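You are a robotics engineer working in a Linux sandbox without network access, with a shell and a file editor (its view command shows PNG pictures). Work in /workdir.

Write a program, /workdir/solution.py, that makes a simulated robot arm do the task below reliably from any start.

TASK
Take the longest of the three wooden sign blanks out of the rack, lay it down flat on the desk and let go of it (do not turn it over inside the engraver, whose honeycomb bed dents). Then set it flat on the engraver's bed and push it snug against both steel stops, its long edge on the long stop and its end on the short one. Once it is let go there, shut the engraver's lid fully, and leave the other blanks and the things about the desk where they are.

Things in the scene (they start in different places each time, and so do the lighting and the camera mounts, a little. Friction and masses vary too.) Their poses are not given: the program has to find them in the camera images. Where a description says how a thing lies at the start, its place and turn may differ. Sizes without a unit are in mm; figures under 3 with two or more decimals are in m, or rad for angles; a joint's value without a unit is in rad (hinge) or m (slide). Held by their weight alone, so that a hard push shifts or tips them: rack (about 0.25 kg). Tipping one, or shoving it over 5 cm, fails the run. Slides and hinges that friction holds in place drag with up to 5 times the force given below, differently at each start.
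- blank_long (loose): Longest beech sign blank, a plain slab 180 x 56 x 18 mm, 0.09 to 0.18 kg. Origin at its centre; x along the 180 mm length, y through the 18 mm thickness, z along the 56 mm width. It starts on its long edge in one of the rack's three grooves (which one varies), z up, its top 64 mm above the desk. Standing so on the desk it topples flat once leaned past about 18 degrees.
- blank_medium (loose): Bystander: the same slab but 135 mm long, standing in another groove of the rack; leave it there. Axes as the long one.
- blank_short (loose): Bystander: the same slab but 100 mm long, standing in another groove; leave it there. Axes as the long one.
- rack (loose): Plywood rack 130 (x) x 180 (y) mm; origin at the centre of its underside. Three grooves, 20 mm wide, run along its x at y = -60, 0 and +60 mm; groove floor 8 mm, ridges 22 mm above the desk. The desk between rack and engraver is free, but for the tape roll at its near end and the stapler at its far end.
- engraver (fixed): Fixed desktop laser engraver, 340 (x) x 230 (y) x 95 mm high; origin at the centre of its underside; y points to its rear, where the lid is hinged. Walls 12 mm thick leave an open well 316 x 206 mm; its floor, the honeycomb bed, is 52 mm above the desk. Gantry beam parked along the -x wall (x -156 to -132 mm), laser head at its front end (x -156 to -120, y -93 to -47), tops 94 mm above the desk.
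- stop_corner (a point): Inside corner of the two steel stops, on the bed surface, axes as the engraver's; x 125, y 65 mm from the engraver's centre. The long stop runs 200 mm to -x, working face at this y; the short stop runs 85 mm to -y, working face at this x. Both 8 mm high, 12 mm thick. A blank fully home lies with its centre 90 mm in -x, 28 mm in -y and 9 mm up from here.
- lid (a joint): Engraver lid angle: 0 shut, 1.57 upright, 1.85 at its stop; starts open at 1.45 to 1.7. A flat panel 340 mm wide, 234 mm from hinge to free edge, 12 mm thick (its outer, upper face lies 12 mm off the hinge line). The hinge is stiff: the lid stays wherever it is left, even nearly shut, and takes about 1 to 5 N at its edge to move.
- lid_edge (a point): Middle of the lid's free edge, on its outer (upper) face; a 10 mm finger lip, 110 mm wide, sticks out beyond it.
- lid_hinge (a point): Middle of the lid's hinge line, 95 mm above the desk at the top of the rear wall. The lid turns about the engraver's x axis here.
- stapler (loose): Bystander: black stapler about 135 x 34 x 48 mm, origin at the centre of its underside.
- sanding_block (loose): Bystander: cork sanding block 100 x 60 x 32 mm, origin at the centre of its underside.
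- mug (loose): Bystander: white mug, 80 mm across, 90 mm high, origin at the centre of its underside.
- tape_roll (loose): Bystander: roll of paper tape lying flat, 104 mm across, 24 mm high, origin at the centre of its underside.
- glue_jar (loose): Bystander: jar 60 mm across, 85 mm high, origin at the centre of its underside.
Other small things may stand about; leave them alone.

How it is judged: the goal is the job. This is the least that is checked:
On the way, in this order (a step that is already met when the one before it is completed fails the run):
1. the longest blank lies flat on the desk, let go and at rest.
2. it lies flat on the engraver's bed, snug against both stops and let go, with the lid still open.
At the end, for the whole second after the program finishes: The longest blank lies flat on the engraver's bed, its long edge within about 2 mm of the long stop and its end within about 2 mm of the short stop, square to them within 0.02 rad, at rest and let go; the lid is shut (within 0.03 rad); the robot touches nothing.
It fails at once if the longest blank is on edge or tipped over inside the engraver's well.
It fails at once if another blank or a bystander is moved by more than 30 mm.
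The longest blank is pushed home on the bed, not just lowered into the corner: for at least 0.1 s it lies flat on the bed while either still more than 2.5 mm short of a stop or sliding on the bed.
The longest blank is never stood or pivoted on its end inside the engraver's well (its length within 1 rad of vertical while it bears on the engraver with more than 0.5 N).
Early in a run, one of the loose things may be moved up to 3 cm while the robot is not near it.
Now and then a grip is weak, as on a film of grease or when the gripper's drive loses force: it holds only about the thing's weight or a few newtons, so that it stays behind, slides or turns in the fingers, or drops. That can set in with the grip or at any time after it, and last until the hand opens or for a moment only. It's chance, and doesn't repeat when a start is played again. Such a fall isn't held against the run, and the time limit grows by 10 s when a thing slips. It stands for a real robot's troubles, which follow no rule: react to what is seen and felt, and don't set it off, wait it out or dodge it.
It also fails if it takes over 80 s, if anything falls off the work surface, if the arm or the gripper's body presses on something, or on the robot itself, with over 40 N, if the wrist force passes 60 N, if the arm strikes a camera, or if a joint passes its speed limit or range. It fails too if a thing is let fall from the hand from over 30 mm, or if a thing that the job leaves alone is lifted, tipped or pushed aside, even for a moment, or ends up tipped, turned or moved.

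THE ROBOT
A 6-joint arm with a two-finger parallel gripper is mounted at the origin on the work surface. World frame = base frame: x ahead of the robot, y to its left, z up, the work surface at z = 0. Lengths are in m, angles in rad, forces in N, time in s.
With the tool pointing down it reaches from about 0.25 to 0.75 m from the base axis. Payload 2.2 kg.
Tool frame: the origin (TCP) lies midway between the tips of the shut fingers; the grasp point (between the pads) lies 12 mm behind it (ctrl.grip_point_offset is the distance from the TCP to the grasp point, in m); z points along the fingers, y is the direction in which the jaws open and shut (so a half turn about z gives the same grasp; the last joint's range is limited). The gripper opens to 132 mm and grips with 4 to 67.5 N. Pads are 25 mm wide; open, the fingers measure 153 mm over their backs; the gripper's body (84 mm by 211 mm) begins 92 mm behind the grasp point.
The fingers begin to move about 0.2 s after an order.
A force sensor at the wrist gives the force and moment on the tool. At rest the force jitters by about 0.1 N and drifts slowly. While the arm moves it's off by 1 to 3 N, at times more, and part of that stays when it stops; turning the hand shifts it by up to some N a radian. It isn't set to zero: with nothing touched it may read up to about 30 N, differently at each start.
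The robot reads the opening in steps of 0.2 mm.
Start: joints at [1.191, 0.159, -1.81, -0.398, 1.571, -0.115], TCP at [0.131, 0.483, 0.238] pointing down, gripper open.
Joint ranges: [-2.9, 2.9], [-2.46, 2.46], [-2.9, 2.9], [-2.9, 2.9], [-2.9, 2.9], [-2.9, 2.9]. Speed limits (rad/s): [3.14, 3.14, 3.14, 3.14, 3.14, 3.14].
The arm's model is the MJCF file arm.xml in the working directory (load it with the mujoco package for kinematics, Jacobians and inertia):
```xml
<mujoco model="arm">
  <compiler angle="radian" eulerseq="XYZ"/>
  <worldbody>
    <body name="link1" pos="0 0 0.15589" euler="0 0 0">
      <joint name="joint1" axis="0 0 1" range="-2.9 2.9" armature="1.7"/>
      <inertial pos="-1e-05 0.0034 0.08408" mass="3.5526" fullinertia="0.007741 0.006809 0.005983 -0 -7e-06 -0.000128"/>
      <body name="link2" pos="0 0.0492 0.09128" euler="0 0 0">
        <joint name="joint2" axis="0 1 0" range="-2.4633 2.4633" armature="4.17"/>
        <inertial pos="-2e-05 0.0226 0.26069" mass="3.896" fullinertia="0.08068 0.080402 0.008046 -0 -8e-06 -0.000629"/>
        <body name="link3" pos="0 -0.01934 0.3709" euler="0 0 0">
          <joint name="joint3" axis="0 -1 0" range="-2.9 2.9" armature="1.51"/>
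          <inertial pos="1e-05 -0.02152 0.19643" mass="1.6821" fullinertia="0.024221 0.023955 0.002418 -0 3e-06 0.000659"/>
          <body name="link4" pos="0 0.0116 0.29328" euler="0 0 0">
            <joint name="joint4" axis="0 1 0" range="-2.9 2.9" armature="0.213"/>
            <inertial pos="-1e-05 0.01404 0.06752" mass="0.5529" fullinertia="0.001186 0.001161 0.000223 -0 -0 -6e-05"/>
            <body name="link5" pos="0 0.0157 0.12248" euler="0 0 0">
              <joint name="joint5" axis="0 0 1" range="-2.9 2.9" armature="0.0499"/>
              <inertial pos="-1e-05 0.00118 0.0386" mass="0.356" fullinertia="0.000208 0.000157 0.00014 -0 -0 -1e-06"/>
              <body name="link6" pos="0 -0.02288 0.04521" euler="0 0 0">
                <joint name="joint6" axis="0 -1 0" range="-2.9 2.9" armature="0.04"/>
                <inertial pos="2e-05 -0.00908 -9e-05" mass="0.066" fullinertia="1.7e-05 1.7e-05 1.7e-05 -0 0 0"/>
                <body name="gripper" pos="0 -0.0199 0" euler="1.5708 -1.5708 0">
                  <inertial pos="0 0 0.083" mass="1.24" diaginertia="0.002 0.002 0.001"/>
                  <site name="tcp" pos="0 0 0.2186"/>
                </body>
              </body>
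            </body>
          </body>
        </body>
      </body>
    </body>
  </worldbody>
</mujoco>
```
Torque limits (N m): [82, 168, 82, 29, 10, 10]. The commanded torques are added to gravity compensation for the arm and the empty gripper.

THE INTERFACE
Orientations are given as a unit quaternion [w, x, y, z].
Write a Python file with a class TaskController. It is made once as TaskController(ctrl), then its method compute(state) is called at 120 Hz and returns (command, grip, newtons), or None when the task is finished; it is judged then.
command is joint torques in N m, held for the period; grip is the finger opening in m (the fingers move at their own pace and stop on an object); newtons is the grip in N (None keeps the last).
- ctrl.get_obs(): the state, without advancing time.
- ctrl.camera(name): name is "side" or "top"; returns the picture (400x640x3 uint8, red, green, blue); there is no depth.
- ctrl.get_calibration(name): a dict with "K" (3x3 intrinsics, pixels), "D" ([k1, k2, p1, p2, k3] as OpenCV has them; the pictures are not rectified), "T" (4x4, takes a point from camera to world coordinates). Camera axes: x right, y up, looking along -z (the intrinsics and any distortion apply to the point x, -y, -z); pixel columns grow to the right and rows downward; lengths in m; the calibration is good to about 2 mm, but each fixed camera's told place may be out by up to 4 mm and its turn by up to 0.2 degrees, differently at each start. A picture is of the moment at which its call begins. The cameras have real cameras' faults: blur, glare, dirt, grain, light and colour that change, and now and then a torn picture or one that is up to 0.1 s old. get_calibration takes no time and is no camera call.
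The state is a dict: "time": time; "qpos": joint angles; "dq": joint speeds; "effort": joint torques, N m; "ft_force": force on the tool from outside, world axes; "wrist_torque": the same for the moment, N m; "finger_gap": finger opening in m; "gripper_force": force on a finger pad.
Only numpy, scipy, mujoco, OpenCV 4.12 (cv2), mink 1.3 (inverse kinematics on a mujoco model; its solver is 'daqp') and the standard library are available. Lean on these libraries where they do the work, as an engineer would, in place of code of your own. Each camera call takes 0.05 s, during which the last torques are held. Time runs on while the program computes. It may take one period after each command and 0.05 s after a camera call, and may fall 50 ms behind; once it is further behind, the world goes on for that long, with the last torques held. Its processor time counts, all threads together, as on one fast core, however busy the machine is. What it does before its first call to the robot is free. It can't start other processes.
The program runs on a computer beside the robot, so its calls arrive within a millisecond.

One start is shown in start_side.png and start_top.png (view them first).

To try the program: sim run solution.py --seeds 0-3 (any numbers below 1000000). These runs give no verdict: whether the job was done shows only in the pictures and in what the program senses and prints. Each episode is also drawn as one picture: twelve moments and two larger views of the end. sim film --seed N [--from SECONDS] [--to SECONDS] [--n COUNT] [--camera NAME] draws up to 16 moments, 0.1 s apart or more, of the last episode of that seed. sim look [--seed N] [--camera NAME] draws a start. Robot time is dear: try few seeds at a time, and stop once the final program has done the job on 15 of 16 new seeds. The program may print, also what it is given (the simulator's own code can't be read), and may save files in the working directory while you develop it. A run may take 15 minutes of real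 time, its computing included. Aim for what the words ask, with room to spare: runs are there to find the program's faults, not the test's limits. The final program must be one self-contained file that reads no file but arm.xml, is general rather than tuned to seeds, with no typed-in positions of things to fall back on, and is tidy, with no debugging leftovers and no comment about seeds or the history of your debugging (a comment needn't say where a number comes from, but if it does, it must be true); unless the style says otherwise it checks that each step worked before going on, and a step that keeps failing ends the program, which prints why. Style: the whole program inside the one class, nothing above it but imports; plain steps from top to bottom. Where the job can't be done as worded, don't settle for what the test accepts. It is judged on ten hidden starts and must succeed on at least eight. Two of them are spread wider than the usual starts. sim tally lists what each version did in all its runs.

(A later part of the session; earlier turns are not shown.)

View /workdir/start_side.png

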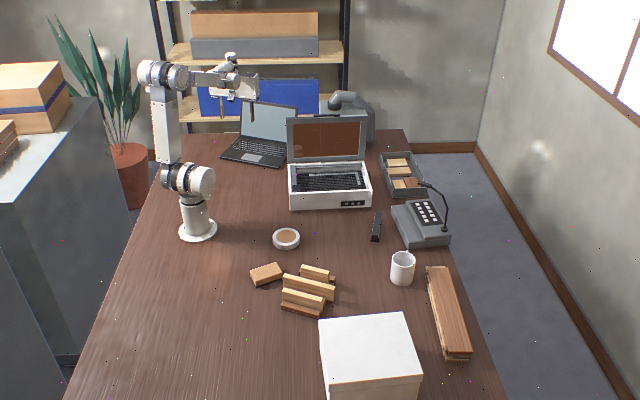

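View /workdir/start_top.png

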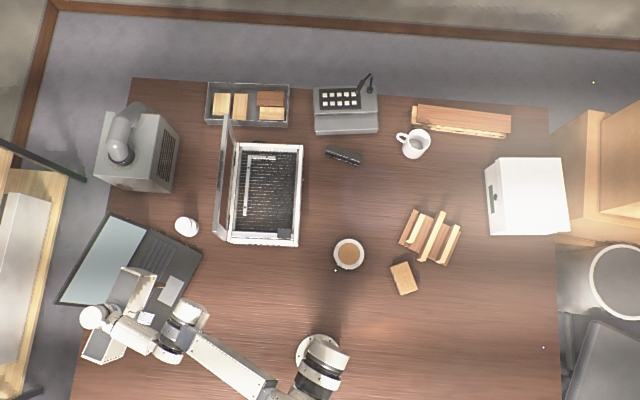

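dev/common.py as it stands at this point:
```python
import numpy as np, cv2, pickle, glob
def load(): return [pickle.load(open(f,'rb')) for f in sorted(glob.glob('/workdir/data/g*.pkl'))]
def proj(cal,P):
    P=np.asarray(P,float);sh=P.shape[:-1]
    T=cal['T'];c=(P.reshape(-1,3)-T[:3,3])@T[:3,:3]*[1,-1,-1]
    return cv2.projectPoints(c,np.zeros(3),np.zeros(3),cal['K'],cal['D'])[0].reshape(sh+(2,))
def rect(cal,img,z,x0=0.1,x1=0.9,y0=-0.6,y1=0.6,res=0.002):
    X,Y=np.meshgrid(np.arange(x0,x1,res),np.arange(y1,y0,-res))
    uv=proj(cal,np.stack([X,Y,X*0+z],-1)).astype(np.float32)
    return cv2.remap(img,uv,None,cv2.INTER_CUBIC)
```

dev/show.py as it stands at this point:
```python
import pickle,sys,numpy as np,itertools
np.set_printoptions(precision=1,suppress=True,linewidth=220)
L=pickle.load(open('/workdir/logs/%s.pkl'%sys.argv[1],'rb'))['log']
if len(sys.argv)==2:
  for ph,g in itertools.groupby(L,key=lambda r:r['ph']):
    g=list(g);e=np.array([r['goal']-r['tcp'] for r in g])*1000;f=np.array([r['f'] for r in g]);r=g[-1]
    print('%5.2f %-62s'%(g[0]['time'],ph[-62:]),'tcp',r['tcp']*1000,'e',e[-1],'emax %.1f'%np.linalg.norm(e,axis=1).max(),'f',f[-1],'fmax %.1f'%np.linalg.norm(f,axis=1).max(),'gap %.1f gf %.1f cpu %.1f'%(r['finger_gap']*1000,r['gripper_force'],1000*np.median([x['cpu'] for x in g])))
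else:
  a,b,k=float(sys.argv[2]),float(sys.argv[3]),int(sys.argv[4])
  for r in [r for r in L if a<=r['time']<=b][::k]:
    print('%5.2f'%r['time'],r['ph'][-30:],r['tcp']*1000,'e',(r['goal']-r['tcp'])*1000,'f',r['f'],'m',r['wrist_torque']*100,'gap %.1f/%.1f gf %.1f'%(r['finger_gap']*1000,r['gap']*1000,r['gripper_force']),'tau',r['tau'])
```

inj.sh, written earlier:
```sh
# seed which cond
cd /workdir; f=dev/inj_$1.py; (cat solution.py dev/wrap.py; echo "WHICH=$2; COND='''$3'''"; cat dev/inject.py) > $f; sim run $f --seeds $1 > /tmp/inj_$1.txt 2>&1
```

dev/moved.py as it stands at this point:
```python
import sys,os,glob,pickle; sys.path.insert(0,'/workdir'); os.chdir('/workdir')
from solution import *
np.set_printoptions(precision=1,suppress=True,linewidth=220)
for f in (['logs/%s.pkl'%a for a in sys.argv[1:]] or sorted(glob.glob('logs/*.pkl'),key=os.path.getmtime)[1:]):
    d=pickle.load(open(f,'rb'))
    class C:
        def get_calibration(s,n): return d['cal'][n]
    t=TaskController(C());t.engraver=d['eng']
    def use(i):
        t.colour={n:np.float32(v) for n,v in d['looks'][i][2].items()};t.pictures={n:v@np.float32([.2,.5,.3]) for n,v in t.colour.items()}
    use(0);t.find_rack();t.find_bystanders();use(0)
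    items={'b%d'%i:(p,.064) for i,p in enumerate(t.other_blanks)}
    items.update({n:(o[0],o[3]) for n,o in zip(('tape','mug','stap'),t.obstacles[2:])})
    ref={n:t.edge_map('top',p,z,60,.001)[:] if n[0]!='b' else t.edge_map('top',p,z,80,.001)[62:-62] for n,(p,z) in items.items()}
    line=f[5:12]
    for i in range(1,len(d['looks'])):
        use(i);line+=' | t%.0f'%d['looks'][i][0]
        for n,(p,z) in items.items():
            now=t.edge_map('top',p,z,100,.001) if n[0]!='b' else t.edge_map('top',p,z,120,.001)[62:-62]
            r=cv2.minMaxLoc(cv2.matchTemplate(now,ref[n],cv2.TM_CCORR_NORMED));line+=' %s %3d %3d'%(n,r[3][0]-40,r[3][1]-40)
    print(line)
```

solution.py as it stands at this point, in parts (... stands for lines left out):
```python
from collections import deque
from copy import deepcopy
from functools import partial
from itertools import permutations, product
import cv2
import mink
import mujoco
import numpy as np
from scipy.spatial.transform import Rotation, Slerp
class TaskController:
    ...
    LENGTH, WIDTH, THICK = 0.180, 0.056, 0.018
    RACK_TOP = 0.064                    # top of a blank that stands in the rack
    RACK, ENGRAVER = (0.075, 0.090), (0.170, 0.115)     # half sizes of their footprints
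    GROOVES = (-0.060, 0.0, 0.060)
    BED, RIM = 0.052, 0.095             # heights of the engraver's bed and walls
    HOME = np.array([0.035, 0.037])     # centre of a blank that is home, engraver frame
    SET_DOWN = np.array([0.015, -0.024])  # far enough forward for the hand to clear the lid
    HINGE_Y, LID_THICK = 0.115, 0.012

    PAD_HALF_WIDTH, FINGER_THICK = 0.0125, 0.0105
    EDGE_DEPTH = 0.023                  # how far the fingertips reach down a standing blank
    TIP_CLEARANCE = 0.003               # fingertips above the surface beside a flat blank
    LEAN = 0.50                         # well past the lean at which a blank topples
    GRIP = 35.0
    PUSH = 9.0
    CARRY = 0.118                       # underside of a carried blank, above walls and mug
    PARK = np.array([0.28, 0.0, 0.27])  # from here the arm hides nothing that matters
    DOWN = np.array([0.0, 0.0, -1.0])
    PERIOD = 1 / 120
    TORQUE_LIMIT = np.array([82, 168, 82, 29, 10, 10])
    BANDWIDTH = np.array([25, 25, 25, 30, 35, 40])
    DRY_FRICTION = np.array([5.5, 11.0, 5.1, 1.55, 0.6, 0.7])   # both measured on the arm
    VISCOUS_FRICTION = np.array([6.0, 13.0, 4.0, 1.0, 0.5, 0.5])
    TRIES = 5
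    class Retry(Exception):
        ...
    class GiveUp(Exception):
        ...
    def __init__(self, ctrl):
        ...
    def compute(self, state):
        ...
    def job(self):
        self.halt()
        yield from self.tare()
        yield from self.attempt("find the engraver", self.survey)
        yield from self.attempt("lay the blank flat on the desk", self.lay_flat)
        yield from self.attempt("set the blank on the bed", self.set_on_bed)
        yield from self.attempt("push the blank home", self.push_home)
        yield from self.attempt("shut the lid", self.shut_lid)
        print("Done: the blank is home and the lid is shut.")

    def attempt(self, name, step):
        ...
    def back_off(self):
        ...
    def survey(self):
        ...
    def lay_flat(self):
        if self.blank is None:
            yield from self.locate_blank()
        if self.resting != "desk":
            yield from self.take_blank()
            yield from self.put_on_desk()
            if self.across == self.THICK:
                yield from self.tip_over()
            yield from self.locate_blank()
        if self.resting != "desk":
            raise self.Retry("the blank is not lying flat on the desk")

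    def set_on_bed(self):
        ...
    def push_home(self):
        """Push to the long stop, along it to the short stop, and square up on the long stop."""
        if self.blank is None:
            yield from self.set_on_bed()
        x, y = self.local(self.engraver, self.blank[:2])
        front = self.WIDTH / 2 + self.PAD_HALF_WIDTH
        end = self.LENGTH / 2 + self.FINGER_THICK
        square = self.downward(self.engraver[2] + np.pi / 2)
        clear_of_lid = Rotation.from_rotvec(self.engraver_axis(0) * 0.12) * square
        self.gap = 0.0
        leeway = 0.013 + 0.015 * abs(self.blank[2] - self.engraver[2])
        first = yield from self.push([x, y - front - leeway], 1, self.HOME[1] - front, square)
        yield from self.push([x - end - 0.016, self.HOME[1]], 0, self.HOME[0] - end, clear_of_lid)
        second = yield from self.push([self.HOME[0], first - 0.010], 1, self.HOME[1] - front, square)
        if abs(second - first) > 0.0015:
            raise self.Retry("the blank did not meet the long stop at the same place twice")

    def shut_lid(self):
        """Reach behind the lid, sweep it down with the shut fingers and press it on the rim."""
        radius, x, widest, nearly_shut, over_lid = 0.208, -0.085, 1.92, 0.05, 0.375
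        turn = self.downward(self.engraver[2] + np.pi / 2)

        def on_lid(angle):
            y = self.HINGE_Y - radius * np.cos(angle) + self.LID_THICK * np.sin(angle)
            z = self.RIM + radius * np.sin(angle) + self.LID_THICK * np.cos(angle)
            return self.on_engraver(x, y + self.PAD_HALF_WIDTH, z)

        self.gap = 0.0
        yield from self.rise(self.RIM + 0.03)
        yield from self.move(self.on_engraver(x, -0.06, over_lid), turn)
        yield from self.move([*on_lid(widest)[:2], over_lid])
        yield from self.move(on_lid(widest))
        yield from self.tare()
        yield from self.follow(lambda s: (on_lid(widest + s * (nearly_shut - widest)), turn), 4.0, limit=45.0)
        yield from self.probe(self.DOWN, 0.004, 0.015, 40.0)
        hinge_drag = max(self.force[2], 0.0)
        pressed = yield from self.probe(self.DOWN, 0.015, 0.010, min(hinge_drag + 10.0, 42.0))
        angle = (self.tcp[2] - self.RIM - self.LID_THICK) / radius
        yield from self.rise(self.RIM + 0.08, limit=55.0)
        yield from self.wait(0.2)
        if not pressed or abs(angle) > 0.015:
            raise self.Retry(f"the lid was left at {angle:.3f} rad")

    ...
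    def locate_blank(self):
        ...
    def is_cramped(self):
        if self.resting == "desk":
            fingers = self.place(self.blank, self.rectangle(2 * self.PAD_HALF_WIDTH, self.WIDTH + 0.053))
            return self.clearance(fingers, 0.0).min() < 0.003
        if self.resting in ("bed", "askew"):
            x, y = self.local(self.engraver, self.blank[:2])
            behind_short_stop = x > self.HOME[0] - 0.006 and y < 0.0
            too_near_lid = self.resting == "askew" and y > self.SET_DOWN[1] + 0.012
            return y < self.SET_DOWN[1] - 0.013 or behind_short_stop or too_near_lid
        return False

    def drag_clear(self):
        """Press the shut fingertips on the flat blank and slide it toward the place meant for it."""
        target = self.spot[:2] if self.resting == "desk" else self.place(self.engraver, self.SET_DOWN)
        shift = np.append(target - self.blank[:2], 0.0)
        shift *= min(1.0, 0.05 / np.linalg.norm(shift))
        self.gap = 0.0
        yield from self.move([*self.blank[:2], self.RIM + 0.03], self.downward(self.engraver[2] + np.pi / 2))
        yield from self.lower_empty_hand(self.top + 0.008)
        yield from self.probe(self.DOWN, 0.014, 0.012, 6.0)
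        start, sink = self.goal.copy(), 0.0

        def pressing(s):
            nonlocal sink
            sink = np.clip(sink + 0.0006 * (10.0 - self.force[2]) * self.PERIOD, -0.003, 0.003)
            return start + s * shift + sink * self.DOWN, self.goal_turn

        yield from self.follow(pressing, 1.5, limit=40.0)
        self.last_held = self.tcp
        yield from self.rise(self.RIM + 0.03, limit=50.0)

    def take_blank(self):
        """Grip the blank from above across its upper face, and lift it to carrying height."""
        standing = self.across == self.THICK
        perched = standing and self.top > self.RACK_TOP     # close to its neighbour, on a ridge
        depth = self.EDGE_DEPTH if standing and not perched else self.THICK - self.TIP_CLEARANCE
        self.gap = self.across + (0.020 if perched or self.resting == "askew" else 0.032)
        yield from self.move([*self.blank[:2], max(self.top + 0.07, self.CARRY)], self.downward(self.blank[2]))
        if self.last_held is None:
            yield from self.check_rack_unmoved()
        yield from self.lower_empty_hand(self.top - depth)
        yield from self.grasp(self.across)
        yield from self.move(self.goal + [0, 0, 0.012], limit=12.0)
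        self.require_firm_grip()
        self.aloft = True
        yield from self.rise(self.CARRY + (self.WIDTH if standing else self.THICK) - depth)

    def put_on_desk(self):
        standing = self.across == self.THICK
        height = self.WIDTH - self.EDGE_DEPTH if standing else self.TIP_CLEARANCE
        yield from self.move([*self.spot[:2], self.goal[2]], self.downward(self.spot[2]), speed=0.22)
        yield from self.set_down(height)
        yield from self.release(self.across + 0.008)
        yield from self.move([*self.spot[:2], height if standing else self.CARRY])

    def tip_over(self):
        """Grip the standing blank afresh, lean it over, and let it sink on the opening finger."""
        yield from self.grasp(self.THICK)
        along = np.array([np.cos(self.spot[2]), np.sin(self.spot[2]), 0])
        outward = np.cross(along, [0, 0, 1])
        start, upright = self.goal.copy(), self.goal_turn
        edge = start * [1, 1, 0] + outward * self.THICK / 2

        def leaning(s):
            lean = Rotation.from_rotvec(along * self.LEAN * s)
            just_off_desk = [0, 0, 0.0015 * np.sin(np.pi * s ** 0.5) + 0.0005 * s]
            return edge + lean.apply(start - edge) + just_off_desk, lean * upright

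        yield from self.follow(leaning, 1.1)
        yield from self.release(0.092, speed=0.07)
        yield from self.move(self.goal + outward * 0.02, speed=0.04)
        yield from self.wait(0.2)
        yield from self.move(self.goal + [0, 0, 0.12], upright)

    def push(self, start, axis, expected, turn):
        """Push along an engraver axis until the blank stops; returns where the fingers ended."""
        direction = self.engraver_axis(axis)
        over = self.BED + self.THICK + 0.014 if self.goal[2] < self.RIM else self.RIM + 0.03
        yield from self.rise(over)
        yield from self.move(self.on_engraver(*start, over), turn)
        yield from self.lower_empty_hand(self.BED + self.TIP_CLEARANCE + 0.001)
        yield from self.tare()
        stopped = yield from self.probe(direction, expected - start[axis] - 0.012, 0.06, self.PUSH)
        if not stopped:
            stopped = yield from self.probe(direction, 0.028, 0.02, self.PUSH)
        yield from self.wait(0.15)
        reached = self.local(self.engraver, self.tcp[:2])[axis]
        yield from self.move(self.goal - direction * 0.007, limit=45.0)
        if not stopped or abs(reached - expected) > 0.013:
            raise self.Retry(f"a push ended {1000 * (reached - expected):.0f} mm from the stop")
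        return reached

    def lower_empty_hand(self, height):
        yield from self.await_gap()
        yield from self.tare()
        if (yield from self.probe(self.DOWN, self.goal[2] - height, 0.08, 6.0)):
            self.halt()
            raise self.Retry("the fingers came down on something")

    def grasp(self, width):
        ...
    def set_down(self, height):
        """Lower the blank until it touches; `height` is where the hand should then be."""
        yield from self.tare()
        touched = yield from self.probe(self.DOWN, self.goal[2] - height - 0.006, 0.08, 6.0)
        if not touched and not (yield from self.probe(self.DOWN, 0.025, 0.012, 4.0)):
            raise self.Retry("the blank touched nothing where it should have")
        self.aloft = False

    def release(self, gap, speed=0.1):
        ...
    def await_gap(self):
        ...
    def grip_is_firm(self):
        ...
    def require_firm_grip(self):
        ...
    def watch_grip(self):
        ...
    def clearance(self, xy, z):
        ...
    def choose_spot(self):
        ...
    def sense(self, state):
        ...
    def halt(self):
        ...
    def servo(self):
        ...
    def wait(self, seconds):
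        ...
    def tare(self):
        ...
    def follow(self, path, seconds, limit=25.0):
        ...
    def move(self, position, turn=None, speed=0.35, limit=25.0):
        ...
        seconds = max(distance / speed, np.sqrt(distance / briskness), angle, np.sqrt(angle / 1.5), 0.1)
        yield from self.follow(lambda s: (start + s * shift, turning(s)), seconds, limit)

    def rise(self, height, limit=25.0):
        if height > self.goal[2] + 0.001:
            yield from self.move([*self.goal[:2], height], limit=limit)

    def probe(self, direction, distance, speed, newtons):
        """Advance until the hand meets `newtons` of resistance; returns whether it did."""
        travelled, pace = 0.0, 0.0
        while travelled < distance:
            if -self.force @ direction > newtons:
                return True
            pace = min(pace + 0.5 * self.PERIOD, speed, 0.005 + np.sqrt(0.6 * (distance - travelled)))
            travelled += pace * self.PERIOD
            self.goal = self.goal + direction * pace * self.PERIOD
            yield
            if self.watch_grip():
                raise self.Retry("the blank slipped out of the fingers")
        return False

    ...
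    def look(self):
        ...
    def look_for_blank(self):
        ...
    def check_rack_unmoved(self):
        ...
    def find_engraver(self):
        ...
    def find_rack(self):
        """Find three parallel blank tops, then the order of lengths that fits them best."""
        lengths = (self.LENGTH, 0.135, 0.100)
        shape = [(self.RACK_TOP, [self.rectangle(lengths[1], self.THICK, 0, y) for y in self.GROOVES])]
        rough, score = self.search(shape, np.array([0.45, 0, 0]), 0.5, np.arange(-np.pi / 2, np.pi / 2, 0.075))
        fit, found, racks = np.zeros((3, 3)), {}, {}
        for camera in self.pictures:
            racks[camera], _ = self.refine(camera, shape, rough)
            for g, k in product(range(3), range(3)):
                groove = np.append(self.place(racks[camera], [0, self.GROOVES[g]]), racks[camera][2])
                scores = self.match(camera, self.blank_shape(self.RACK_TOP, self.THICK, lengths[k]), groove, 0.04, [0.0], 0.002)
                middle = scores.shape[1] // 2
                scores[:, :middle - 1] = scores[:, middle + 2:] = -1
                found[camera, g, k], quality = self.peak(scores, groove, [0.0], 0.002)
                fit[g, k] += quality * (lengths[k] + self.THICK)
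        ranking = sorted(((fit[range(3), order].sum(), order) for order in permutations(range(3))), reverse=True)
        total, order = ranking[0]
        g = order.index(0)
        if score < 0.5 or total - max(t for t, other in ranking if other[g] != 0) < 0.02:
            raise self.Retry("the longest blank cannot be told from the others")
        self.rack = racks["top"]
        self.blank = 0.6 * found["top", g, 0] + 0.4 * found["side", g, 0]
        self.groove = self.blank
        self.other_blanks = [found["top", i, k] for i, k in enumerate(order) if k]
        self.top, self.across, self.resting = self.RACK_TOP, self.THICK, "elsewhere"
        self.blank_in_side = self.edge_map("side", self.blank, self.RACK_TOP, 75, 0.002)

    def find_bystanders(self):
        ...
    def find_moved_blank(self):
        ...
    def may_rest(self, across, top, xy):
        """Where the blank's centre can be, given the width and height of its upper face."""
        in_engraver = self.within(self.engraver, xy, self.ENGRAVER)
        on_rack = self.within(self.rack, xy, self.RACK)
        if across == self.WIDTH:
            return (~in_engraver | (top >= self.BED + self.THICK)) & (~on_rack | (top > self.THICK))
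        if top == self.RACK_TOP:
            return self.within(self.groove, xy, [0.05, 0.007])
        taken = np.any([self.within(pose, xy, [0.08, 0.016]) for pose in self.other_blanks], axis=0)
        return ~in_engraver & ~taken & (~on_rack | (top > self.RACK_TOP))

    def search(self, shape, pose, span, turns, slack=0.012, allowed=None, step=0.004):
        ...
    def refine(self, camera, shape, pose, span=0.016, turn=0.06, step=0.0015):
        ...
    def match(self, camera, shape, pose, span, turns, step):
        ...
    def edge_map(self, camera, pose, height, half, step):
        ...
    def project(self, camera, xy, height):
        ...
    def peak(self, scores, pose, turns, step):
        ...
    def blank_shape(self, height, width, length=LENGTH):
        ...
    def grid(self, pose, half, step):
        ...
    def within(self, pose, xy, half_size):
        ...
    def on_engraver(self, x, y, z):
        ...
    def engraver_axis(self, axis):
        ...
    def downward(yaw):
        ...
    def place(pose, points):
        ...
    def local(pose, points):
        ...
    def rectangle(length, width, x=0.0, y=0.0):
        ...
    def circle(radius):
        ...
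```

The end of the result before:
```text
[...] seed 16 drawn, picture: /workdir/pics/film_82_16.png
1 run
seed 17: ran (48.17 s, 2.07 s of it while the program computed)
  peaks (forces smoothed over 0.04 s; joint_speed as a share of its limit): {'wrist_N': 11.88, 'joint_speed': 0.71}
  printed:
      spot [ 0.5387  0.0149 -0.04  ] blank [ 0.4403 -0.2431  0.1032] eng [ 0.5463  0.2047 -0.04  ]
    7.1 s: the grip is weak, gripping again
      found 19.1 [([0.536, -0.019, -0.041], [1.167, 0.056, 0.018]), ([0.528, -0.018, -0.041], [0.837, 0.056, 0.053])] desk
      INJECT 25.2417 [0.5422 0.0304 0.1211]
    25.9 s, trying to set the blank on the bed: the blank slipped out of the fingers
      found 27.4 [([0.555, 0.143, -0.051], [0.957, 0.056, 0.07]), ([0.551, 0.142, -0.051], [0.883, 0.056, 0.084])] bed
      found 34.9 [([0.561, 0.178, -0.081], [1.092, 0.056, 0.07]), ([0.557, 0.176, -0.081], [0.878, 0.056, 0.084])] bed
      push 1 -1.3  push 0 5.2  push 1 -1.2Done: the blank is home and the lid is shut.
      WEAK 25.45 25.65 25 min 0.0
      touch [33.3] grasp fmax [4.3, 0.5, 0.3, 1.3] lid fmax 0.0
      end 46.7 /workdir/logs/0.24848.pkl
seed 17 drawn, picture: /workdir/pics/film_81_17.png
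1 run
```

```bash
cd /workdir; python3 - <<'E'
import sys,pickle;sys.path.insert(0,'dev')
from common import *
o=[]
d=pickle.load(open('logs/0.24056.pkl','rb'))
for i in (1,3,4):
    l=d['looks'][i]
    o.append(np.vstack([rect(d['cal'][c],l[2][c],0.064,0.4,0.7,-0.42,-0.12,0.0006)[...,::-1] for c in('top','side')]))
cv2.imwrite('/tmp/a.png',np.hstack(o))
E
python3 dev/show.py 0.22088 29.9 30.3 1 | cut -c1-5,30-190 | head -40
```

View /tmp/a.png

```text
29.90d/probe [541.8 120.8 101.9] e [-0.3  0.4 -0.8] f [0.8 0.4 0.5] m [ -9.8 -16.    3. ] gap 0.5/0.0 gf 0.0 tau [ 3.7 13.5 -5.4 -1.8  0.5 -0.6]
29.91d/probe [541.7 120.8 101.2] e [-0.3  0.4 -0.8] f [0.8 0.4 0.2] m [ -9.4 -16.6   3.4] gap 0.5/0.0 gf 0.0 tau [ 3.8 13.3 -5.3 -1.8  0.5 -0.6]
29.92d/probe [541.7 120.8 100.5] e [-0.3  0.4 -0.8] f [0.6 0.5 0.2] m [ -9.2 -16.6   3.7] gap 0.5/0.0 gf 0.0 tau [ 3.6 13.3 -5.3 -1.8  0.5 -0.6]
29.93d/probe [541.7 120.8  99.9] e [-0.3  0.4 -0.8] f [0.7 0.2 0.3] m [ -9.2 -16.4   2.7] gap 0.5/0.0 gf 0.0 tau [ 3.7 13.5 -5.4 -1.8  0.5 -0.6]
29.93d/probe [541.7 120.8  99.2] e [-0.3  0.4 -0.8] f [ 0.7 -0.4  0.5] m [-10.7 -17.2   3.4] gap 0.5/0.0 gf 0.0 tau [ 3.7 13.4 -5.4 -1.8  0.5 -0.6]
29.94d/probe [541.7 120.8  98.5] e [-0.3  0.4 -0.8] f [ 0.6 -0.4  0.7] m [-10.4 -16.5   2.7] gap 0.5/0.0 gf 0.0 tau [ 3.8 13.3 -5.3 -1.8  0.5 -0.6]
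29.95d/probe [541.7 120.8  97.9] e [-0.3  0.4 -0.8] f [0.9 0.1 0.8] m [ -9.8 -16.2   3.1] gap 0.5/0.0 gf 0.0 tau [ 3.8 13.3 -5.3 -1.8  0.5 -0.6]
29.96d/probe [541.7 120.8  97.2] e [-0.2  0.4 -0.8] f [ 1.1 -0.   0.6] m [ -9.4 -16.9   4.4] gap 0.5/0.0 gf 0.0 tau [ 3.7 13.2 -5.3 -1.8  0.5 -0.6]
29.97d/probe [541.7 120.8  96.5] e [-0.2  0.4 -0.8] f [ 1.1 -0.2  0.6] m [ -9.2 -16.9   4.1] gap 0.5/0.0 gf 0.0 tau [ 3.8 13.4 -5.3 -1.8  0.5 -0.6]
29.98d/probe [541.6 120.8  95.8] e [-0.2  0.4 -0.8] f [ 1.  -0.1  0.7] m [ -9.7 -17.2   3.8] gap 0.5/0.0 gf 0.0 tau [ 3.9 13.2 -5.3 -1.8  0.5 -0.6]
29.98d/probe [541.6 120.8  95.2] e [-0.2  0.4 -0.8] f [ 1.1 -0.   0.8] m [ -9.3 -16.5   3.6] gap 0.5/0.0 gf 0.0 tau [ 3.9 13.5 -5.3 -1.8  0.5 -0.6]
29.990.8  94.7] e [0. 0. 0.] f [-10.6  -0.4  23.6] m [-89.3 550.5 -21. ] gap 0.5/0.0 gf 28.7 tau [  0.5 -35.7   7.9   2.    0.   -0. ]
30.000.8  94.6] e [-0.1  0.   0.1] f [-24.8  -2.   43.5] m [-121.4  637.5  -23.4] gap 0.5/0.0 gf 20.4 tau [-0.1 -9.3  1.6  2.   0.   0. ]
30.010.8  94.6] e [-0.1 -0.   0.1] f [-26.1  -3.2  38.7] m [-136.5  585.4  -21.6] gap 0.5/0.0 gf 18.5 tau [-0.5  0.7  1.2  1.   0.1  0. ]
30.020.8  94.7] e [-0.1 -0.   0.1] f [-23.1  -2.9  34.5] m [-114.   506.1  -17.5] gap 0.5/0.0 gf 16.3 tau [-0.4  2.   0.9  1.   0.   0. ]
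30.020.8  94.7] e [-0.1 -0.   0. ] f [-19.3  -2.2  29.4] m [-74.9 415.6 -13.5] gap 0.5/0.0 gf 13.4 tau [-0.   2.7  0.9  1.2  0.   0. ]
30.030.8  94.7] e [-0.1 -0.   0. ] f [-17.1  -1.9  25.5] m [-69.8 394.6 -13.6] gap 0.5/0.0 gf 12.2 tau [-0.   2.4  1.1  1.1  0.   0. ]
30.040.8  94.7] e [-0.1 -0.  -0. ] f [-16.3  -2.   23.9] m [-83.5 377.1 -11.6] gap 0.5/0.0 gf 11.5 tau [-0.4  1.9  1.3  1.1  0.   0. ]
30.050.8  94.8] e [-0.1 -0.  -0.1] f [-15.9  -2.2  22.9] m [-88.5 372.8 -11.7] gap 0.5/0.0 gf 11.2 tau [-0.3  1.4  1.3  1.   0.   0. ]
30.060.8  94.8] e [-0.1 -0.  -0.1] f [-16.   -2.1  22.7] m [-78.8 376.3 -12.2] gap 0.5/0.0 gf 11.3 tau [-0.1  0.8  1.4  1.   0.   0. ]
30.070.8  94.8] e [-0.1 -0.  -0. ] f [-16.2  -1.9  22.9] m [-72.4 380.6 -13.6] gap 0.5/0.0 gf 11.4 tau [-0.2  0.3  1.5  1.   0.   0. ]
30.070.8  94.8] e [-0.1 -0.  -0.1] f [-16.2  -1.9  23. ] m [-77.4 380.3 -13.1] gap 0.5/0.0 gf 11.6 tau [-0.1  0.5  1.4  1.1  0.   0. ]
30.080.8  94.8] e [-0.1 -0.  -0.1] f [-16.1  -2.1  23.1] m [-82.4 377.4 -12.4] gap 0.5/0.0 gf 11.5 tau [-0.2  0.4  1.5  1.1  0.   0. ]
30.090.8  94.8] e [-0.1 -0.  -0.1] f [-16.2  -2.1  23.1] m [-81.4 377.8 -11.6] gap 0.5/0.0 gf 11.5 tau [-0.1  0.4  1.5  1.1  0.   0. ]
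30.100.8  94.8] e [-0.1 -0.  -0.1] f [-16.3  -2.   23.1] m [-78.1 380.2 -13.2] gap 0.5/0.0 gf 11.6 tau [-0.1  0.4  1.5  1.1  0.   0. ]
30.110.8  94.8] e [-0.1 -0.  -0. ] f [-16.5  -1.9  23.1] m [-77.7 379.6 -13.4] gap 0.5/0.0 gf 11.6 tau [-0.3  0.4  1.6  1.1  0.   0. ]
30.120.8  94.8] e [-0.1 -0.  -0.1] f [-16.4  -2.   23.1] m [-78.9 378.7 -12.1] gap 0.5/0.0 gf 11.5 tau [-0.1  0.4  1.5  1.1  0.   0. ]
30.120.8  94.8] e [-0.1 -0.  -0.1] f [-16.4  -2.1  23.1] m [-81.3 379.1 -13.7] gap 0.5/0.0 gf 11.5 tau [-0.3  0.4  1.6  1.1  0.   0. ]
30.130.8  94.8] e [-0.1 -0.  -0.1] f [-16.4  -2.1  23.1] m [-79.5 379.8 -12. ] gap 0.5/0.0 gf 11.5 tau [-0.3  0.5  1.5  1.2  0.   0. ]
30.14ow [541.9 120.8  94.8] e [-0.1 -0.  -0.1] f [-16.4  -2.   23.1] m [-78.  379.6 -12.6] gap 0.5/0.0 gf 11.5 tau [-0.1 -1.2  2.   1.4  0.   0. ]
30.15ow [541.8 120.8  94.8] e [-0.1 -0.  -0. ] f [-16.4  -2.1  23.1] m [-78.  379.3 -12.4] gap 0.5/0.0 gf 11.5 tau [ -0.1 -10.3   4.1   1.9   0.    0. ]
30.16ow [541.8 120.8  94.8] e [-0.1 -0.   0.1] f [-15.5  -2.   22.6] m [-74.2 343.  -12.1] gap 0.5/0.0 gf 11.2 tau [ -0.1 -15.2   6.6   2.    0.    0. ]
30.17ow [541.8 120.8  94.8] e [-0.  -0.   0.2] f [-12.6  -1.6  19.4] m [-57.3 242.1  -6.4] gap 0.5/0.0 gf 8.7 tau [ -0.1 -16.6   7.2   2.2   0.    0.1]
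30.18ow [541.8 120.8  94.9] e [ 0.  -0.   0.3] f [-8.  -1.2 12.6] m [-32.9 122.6  -2.2] gap 0.5/0.0 gf 4.8 tau [  0.  -19.9   7.9   2.3  -0.    0.1]
30.18ow [541.7 120.8  95. ] e [0.1 0.  0.6] f [-3.5 -0.7  4.6] m [-10.9  20.    2.2] gap 0.5/0.0 gf 1.0 tau [  0.2 -24.7   8.8   2.3  -0.    0.1]
30.19ow [541.6 120.8  95.2] e [0.2 0.  0.8] f [-0.5 -0.4 -1. ] m [ -8.8 -18.2   3.8] gap 0.5/0.0 gf 0.0 tau [  0.3 -29.4   9.9   2.2  -0.    0.1]
30.20ow [541.5 120.8  95.5] e [0.3 0.  1.1] f [ 0.1 -0.3 -3. ] m [-10.4 -14.3   3.4] gap 0.5/0.0 gf 0.0 tau [  0.4 -33.1  10.9   2.1  -0.    0.1]
30.21ow [541.5 120.7  96. ] e [0.3 0.1 1.3] f [-0.4 -0.5 -3.3] m [-11.6 -10.9   3.6] gap 0.5/0.0 gf 0.0 tau [  0.5 -34.7  11.3   2.2  -0.    0.1]
30.22ow [541.4 120.8  96.7] e [0.3 0.  1.5] f [-0.3 -0.3 -2.9] m [ -9.4 -15.    2.7] gap 0.5/0.0 gf 0.0 tau [  0.5 -35.3  11.3   2.4  -0.    0.1]
30.23ow [541.4 120.8  97.5] e [0.3 0.  1.6] f [ 0.3 -0.4 -2.8] m [ -8.  -18.1   4.7] gap 0.5/0.0 gf 0.0 tau [  0.3 -35.5  11.1   2.6  -0.    0.1]
```

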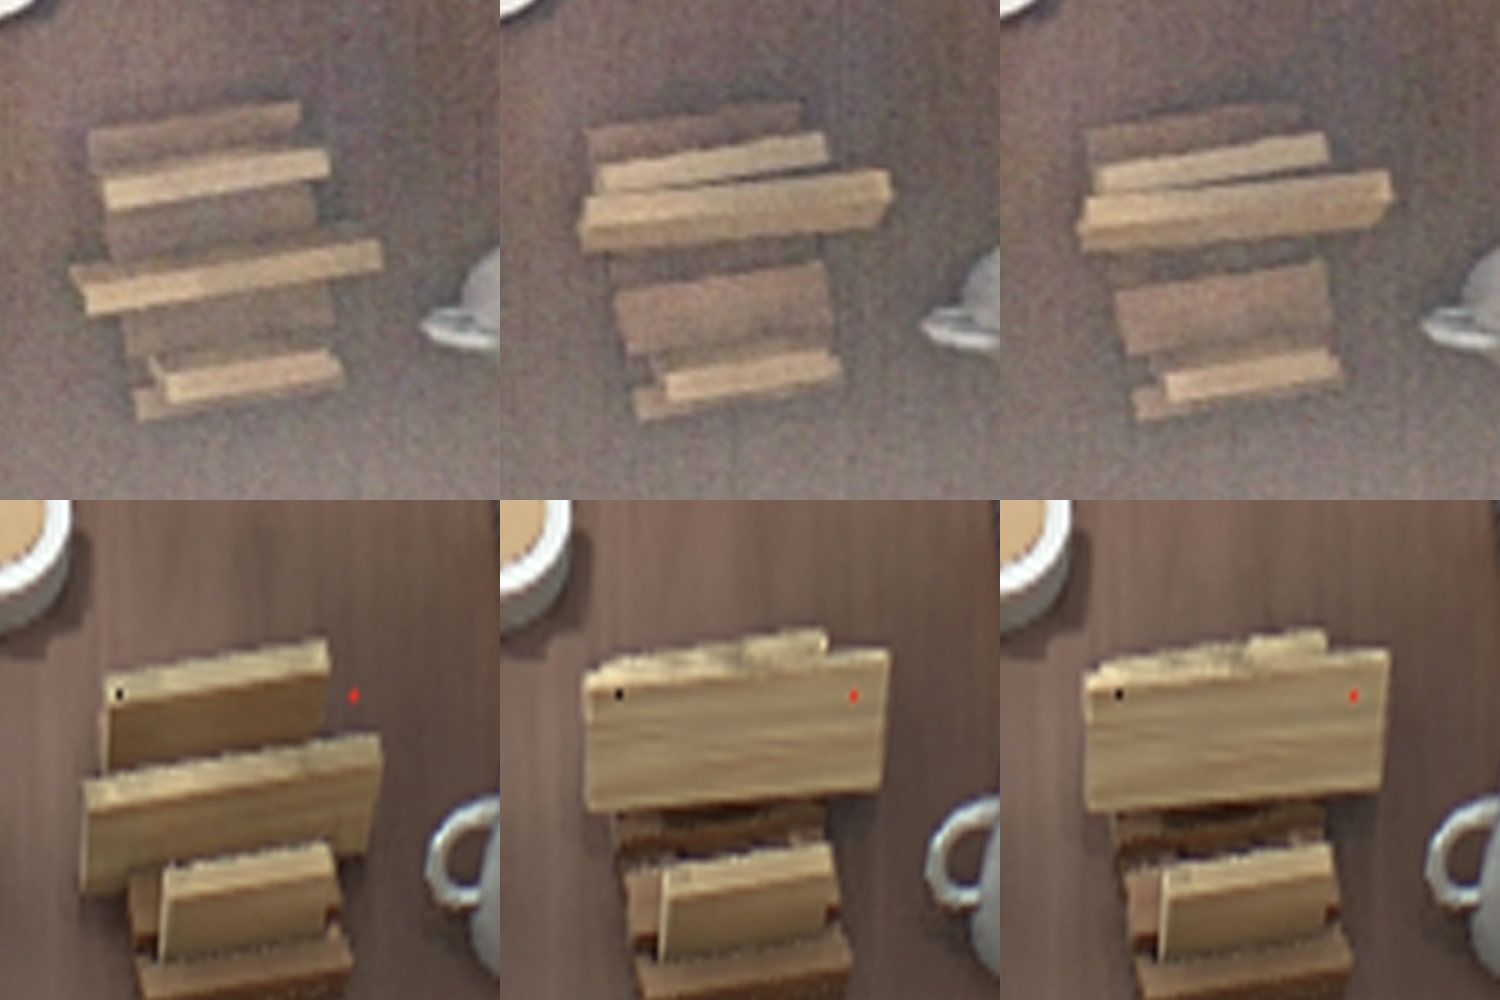

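```bash
cd /workdir; python3 - <<'E'
s=open('solution.py').read()
def rep(a,b):
    global s
    assert s.count(a)==1,a
    s=s.replace(a,b)
def cut(a,b,new):
    global s
    i=s.index(a); j=s.index(b,i); s=s[:i]+new+s[j:]
cut('    def take_blank','    def tip_over','''    def take_blank(self):
        """Grip the blank from above across its upper face, and lift it to carrying height."""
        standing = self.across == self.THICK
        depth = self.EDGE_DEPTH if standing else self.THICK - self.TIP_CLEARANCE
        self.off_centre = self.free_end() if standing and self.top > self.RACK_TOP else 0.0
        self.gap = self.across + (0.020 if self.resting == "askew" else 0.032)
        over = [*self.place(self.blank, [self.off_centre, 0]), max(self.top + 0.07, self.CARRY)]
        yield from self.move(over, self.downward(self.blank[2]))
        if self.last_held is None:
            yield from self.check_rack_unmoved()
        yield from self.lower_empty_hand(self.top - depth, self.RIM if self.resting == "askew" else self.top)
        yield from self.grasp(self.across)
        yield from self.move(self.goal + [0, 0, 0.012], limit=12.0)
        self.require_firm_grip()
        self.aloft = True
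        yield from self.rise(self.CARRY + (self.WIDTH if standing else self.THICK) - depth)

    def free_end(self):
        """Where to grip a blank that has fallen on a ridge of the rack: past its neighbour's end."""
        pose, length = min(self.other_blanks, key=lambda other: np.linalg.norm(other[0][:2] - self.blank[:2]))
        along = self.local(self.blank, pose[:2])[0]
        return -np.copysign(np.clip(length / 2 - abs(along) + 0.022, 0.0, 0.082), along)

    def put_on_desk(self):
        """Set the held blank on the chosen spot and let go; the fingers end astride its middle."""
        height = self.WIDTH - self.EDGE_DEPTH if self.across == self.THICK else self.TIP_CLEARANCE
        over = [*self.place(self.spot, [self.off_centre, 0]), self.goal[2]]
        yield from self.move(over, self.downward(self.spot[2]), speed=0.22)
        yield from self.set_down(height)
        yield from self.release(self.across + 0.010)
        yield from self.move([*self.spot[:2], height], speed=0.06)

''')
rep('''                yield from self.tip_over()
''','''                yield from self.tip_over()
            yield from self.move(self.goal + [0, 0, 0.12], self.downward(self.spot[2]))
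''')
rep('''        yield from self.wait(0.2)
        yield from self.move(self.goal + [0, 0, 0.12], upright)
''','''        yield from self.wait(0.2)
''')
cut('    def lower_empty_hand','    def grasp','''    def lower_empty_hand(self, height, top_of_things):
        yield from self.await_gap()
        if (yield from self.descend(height, top_of_things + 0.005)):
            self.halt()
            raise self.Retry("the fingers came down on something")

''')
cut('''        yield from self.tare()
        touched =''','''            raise self.Retry("the blank touched''','''        touched = yield from self.descend(height + 0.003, height + 0.025)
        if not touched and not (yield from self.probe(self.DOWN, 0.025, 0.012, 4.0)):
''')
rep('''    def probe(self''','''    def descend(self, height, slow_below):
        """Go down to `height`, slowly where something may be met; returns whether it was."""
        yield from self.tare()
        return ((yield from self.probe(self.DOWN, self.goal[2] - slow_below, 0.12, 7.0))
                or (yield from self.probe(self.DOWN, self.goal[2] - height, 0.04, 5.0)))

    def probe(self''')
rep("self.lower_empty_hand(self.top + 0.008)","self.lower_empty_hand(self.top + 0.008, self.RIM)")
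rep("self.lower_empty_hand(self.BED + self.TIP_CLEARANCE + 0.001)","self.lower_empty_hand(self.BED + self.TIP_CLEARANCE + 0.001, self.RIM)")
rep('''        leeway = 0.013 + 0.015 * abs(self.blank[2] - self.engraver[2])
        first = yield from self.push([x, y - front - leeway], 1,''','''        leeway = min(0.014 + 0.015 * abs(self.blank[2] - self.engraver[2]),
                     (y - front - self.PAD_HALF_WIDTH - self.FRONT_WALL_Y) / 2)
        first = yield from self.push([x, y - front - leeway], 1,''')
rep("    HINGE_Y, LID_THICK = 0.115, 0.012","    FRONT_WALL_Y, HINGE_Y, LID_THICK = -0.103, 0.115, 0.012")
rep("y < self.SET_DOWN[1] - 0.013 or","y < self.SET_DOWN[1] - 0.009 or")
rep("else self.place(self.engraver, self.SET_DOWN)","else self.place(self.engraver, self.SET_DOWN + [0, 0.008])")
rep('[found["top", i, k] for i, k in enumerate(order) if k]','[(found["top", i, k], lengths[k]) for i, k in enumerate(order) if k]')
rep("for pose in self.other_blanks]","for pose, _ in self.other_blanks]")
rep("expected - start[axis] - 0.012, 0.06, self.PUSH","expected - start[axis] - 0.012, 0.05, self.PUSH")
open('solution.py','w').write(s)
E
sed -i "s/(p,.064) for i,p in/(p[0],.064) for i,p in/" dev/moved.py
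bash dev/inj.sh 13 0.018 "z>0.065"; bash dev/inj.sh 16 0.056 "y>-0.14"; bash dev/inj.sh 18 0.056 "y>-0.21 and z>0.12";  bash dev/inj.sh 19 0.018 "z>0.10"; cat /tmp/inj_1[3689].txt
```

```text
seed 13: ran (29.27 s, 1.48 s of it while the program computed)
  peaks (forces smoothed over 0.04 s; joint_speed as a share of its limit): {'wrist_N': 7.25, 'joint_speed': 0.71}
  printed:
      spot [ 0.5415  0.0484 -0.06  ] blank [ 0.5393 -0.2847  0.1602] eng [ 0.5528  0.2381 -0.06  ]
    7.5 s: the grip is weak, gripping again
      INJECT 9.4167 [ 0.5391 -0.2851  0.0664]
    9.9 s, trying to lay the blank flat on the desk: the blank slipped out of the fingers
      found 11.3 [([0.551, -0.285, 0.164], [1.074, 0.018, 0.064]), ([0.548, -0.281, 0.164], [0.653, 0.018, 0.078])] elsewhere
      found 27.1 [([0.538, 0.013, -0.061], [1.19, 0.056, 0.018]), ([0.529, 0.013, -0.061], [0.859, 0.056, 0.053])] desk
    Done: the blank is home and the lid is shut.
      WEAK 9.62 9.82 25 min 0.0
      touch [32.9] grasp fmax [1.4, 0.6, 1.0, 0.5] lid fmax 0.0
      end 27.9 /workdir/logs/0.24056.pkl
seed 13 drawn, picture: /workdir/pics/film_83_13.png
1 run
seed 16: ran (42.04 s, 1.52 s of it while the program computed)
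  peaks (forces smoothed over 0.04 s; joint_speed as a share of its limit): {'wrist_N': 9.6, 'joint_speed': 0.71}
  printed:
      spot [ 0.5259  0.0212 -0.34  ] blank [ 0.5958 -0.3807  0.1642] eng [ 0.5335  0.211  -0.04  ]
      found 18.9 [([0.514, -0.019, -0.341], [1.142, 0.056, 0.018]), ([0.506, -0.019, -0.341], [0.803, 0.056, 0.053])] desk
      INJECT 25.15 [0.5293 0.0742 0.1211]
    25.7 s, trying to set the blank on the bed: the blank slipped out of the fingers
      found 27.2 [([0.546, 0.184, -0.116], [1.085, 0.056, 0.07]), ([0.544, 0.181, -0.116], [0.838, 0.056, 0.084])] bed
      push 1 5.8  push 0 2.7  push 1 5.8Done: the blank is home and the lid is shut.
      WEAK 25.36 25.56 25 min 0.0
      touch [32.2] grasp fmax [3.2, 0.9, 3.1] lid fmax 0.0
      end 40.6 /workdir/logs/0.22088.pkl
seed 16 drawn, picture: /workdir/pics/film_84_16.png
1 run
seed 18: ran (61.46 s, 2.62 s of it while the program computed)
  peaks (forces smoothed over 0.04 s; joint_speed as a share of its limit): {'wrist_N': 14.28, 'joint_speed': 0.71}
  printed:
      spot [ 0.5646  0.0395 -0.11  ] blank [ 0.5162 -0.4403  0.2742] eng [ 0.5258  0.235  -0.11  ]
      found 19.3 [([0.559, 0.008, -0.106], [1.103, 0.056, 0.018]), ([0.555, 0.008, -0.111], [0.879, 0.056, 0.036])] desk
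      INJECT 25.35 [0.5575 0.0205 0.1209]
    26.1 s, trying to set the blank on the bed: the blank slipped out of the fingers
      found 27.7 [([0.535, 0.064, -0.081], [1.138, 0.056, 0.018]), ([0.531, 0.064, -0.081], [0.89, 0.056, 0.036])] desk
      found 36.8 [([0.565, 0.042, -0.081], [1.136, 0.056, 0.018]), ([0.556, 0.04, -0.081], [0.819, 0.056, 0.053])] desk
      found 47.2 [([0.538, 0.214, -0.111], [1.039, 0.056, 0.07]), ([0.529, 0.207, -0.111], [0.819, 0.056, 0.113])] bed
      push 1 -3.8  push 0 1.7  push 1 -3.7Done: the blank is home and the lid is shut.
      WEAK 25.56 25.76 25 min 0.0
      touch [33.0, 55.1] grasp fmax [4.2, 0.4, 1.0, 1.1] lid fmax 0.0
      end 59.9 /workdir/logs/0.22899.pkl
seed 18 drawn, picture: /workdir/pics/film_85_18.png
1 run
seed 19: ran (17.13 s, 2.48 s of it while the program computed)
  peaks (forces smoothed over 0.04 s; joint_speed as a share of its limit): {'wrist_N': 4.09, 'joint_speed': 0.71}
  printed:
      spot [ 0.5152  0.0543 -0.12  ] blank [ 0.3975 -0.3542  0.0402] eng [ 0.528   0.2442 -0.12  ]
      INJECT 8.0583 [ 0.3971 -0.3564  0.1018]
    10.3 s, trying to lay the blank flat on the desk: the blank slipped out of the fingers
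      found 11.5 [([0.402, -0.395, 0.079], [0.668, 0.056, 0.053]), ([0.4, -0.39, 0.079], [0.665, 0.056, 0.07])] elsewhere
    11.5 s, trying to lay the blank flat on the desk: the blank cannot be seen
      found 12.6 [([0.402, -0.395, 0.079], [0.668, 0.056, 0.053]), ([0.4, -0.39, 0.079], [0.662, 0.056, 0.07])] elsewhere
    12.6 s, trying to lay the blank flat on the desk: the blank cannot be seen
      found 13.8 [([0.402, -0.395, 0.079], [0.669, 0.056, 0.053]), ([0.4, -0.39, 0.079], [0.665, 0.056, 0.07])] elsewhere
    13.8 s, trying to lay the blank flat on the desk: the blank cannot be seen
      found 15.0 [([0.402, -0.395, 0.079], [0.667, 0.056, 0.053]), ([0.4, -0.39, 0.079], [0.664, 0.056, 0.07])] elsewhere
    15.0 s, trying to lay the blank flat on the desk: the blank cannot be seen
    Stopping: could not lay the blank flat on the desk in 5 tries
      WEAK 8.27 8.47 25 min 0.0
      touch [] grasp fmax [3.9] lid fmax 0.0
      end 15.0 /workdir/logs/0.24096.pkl
seed 19 drawn, picture: /workdir/pics/film_86_19.png
1 run
```

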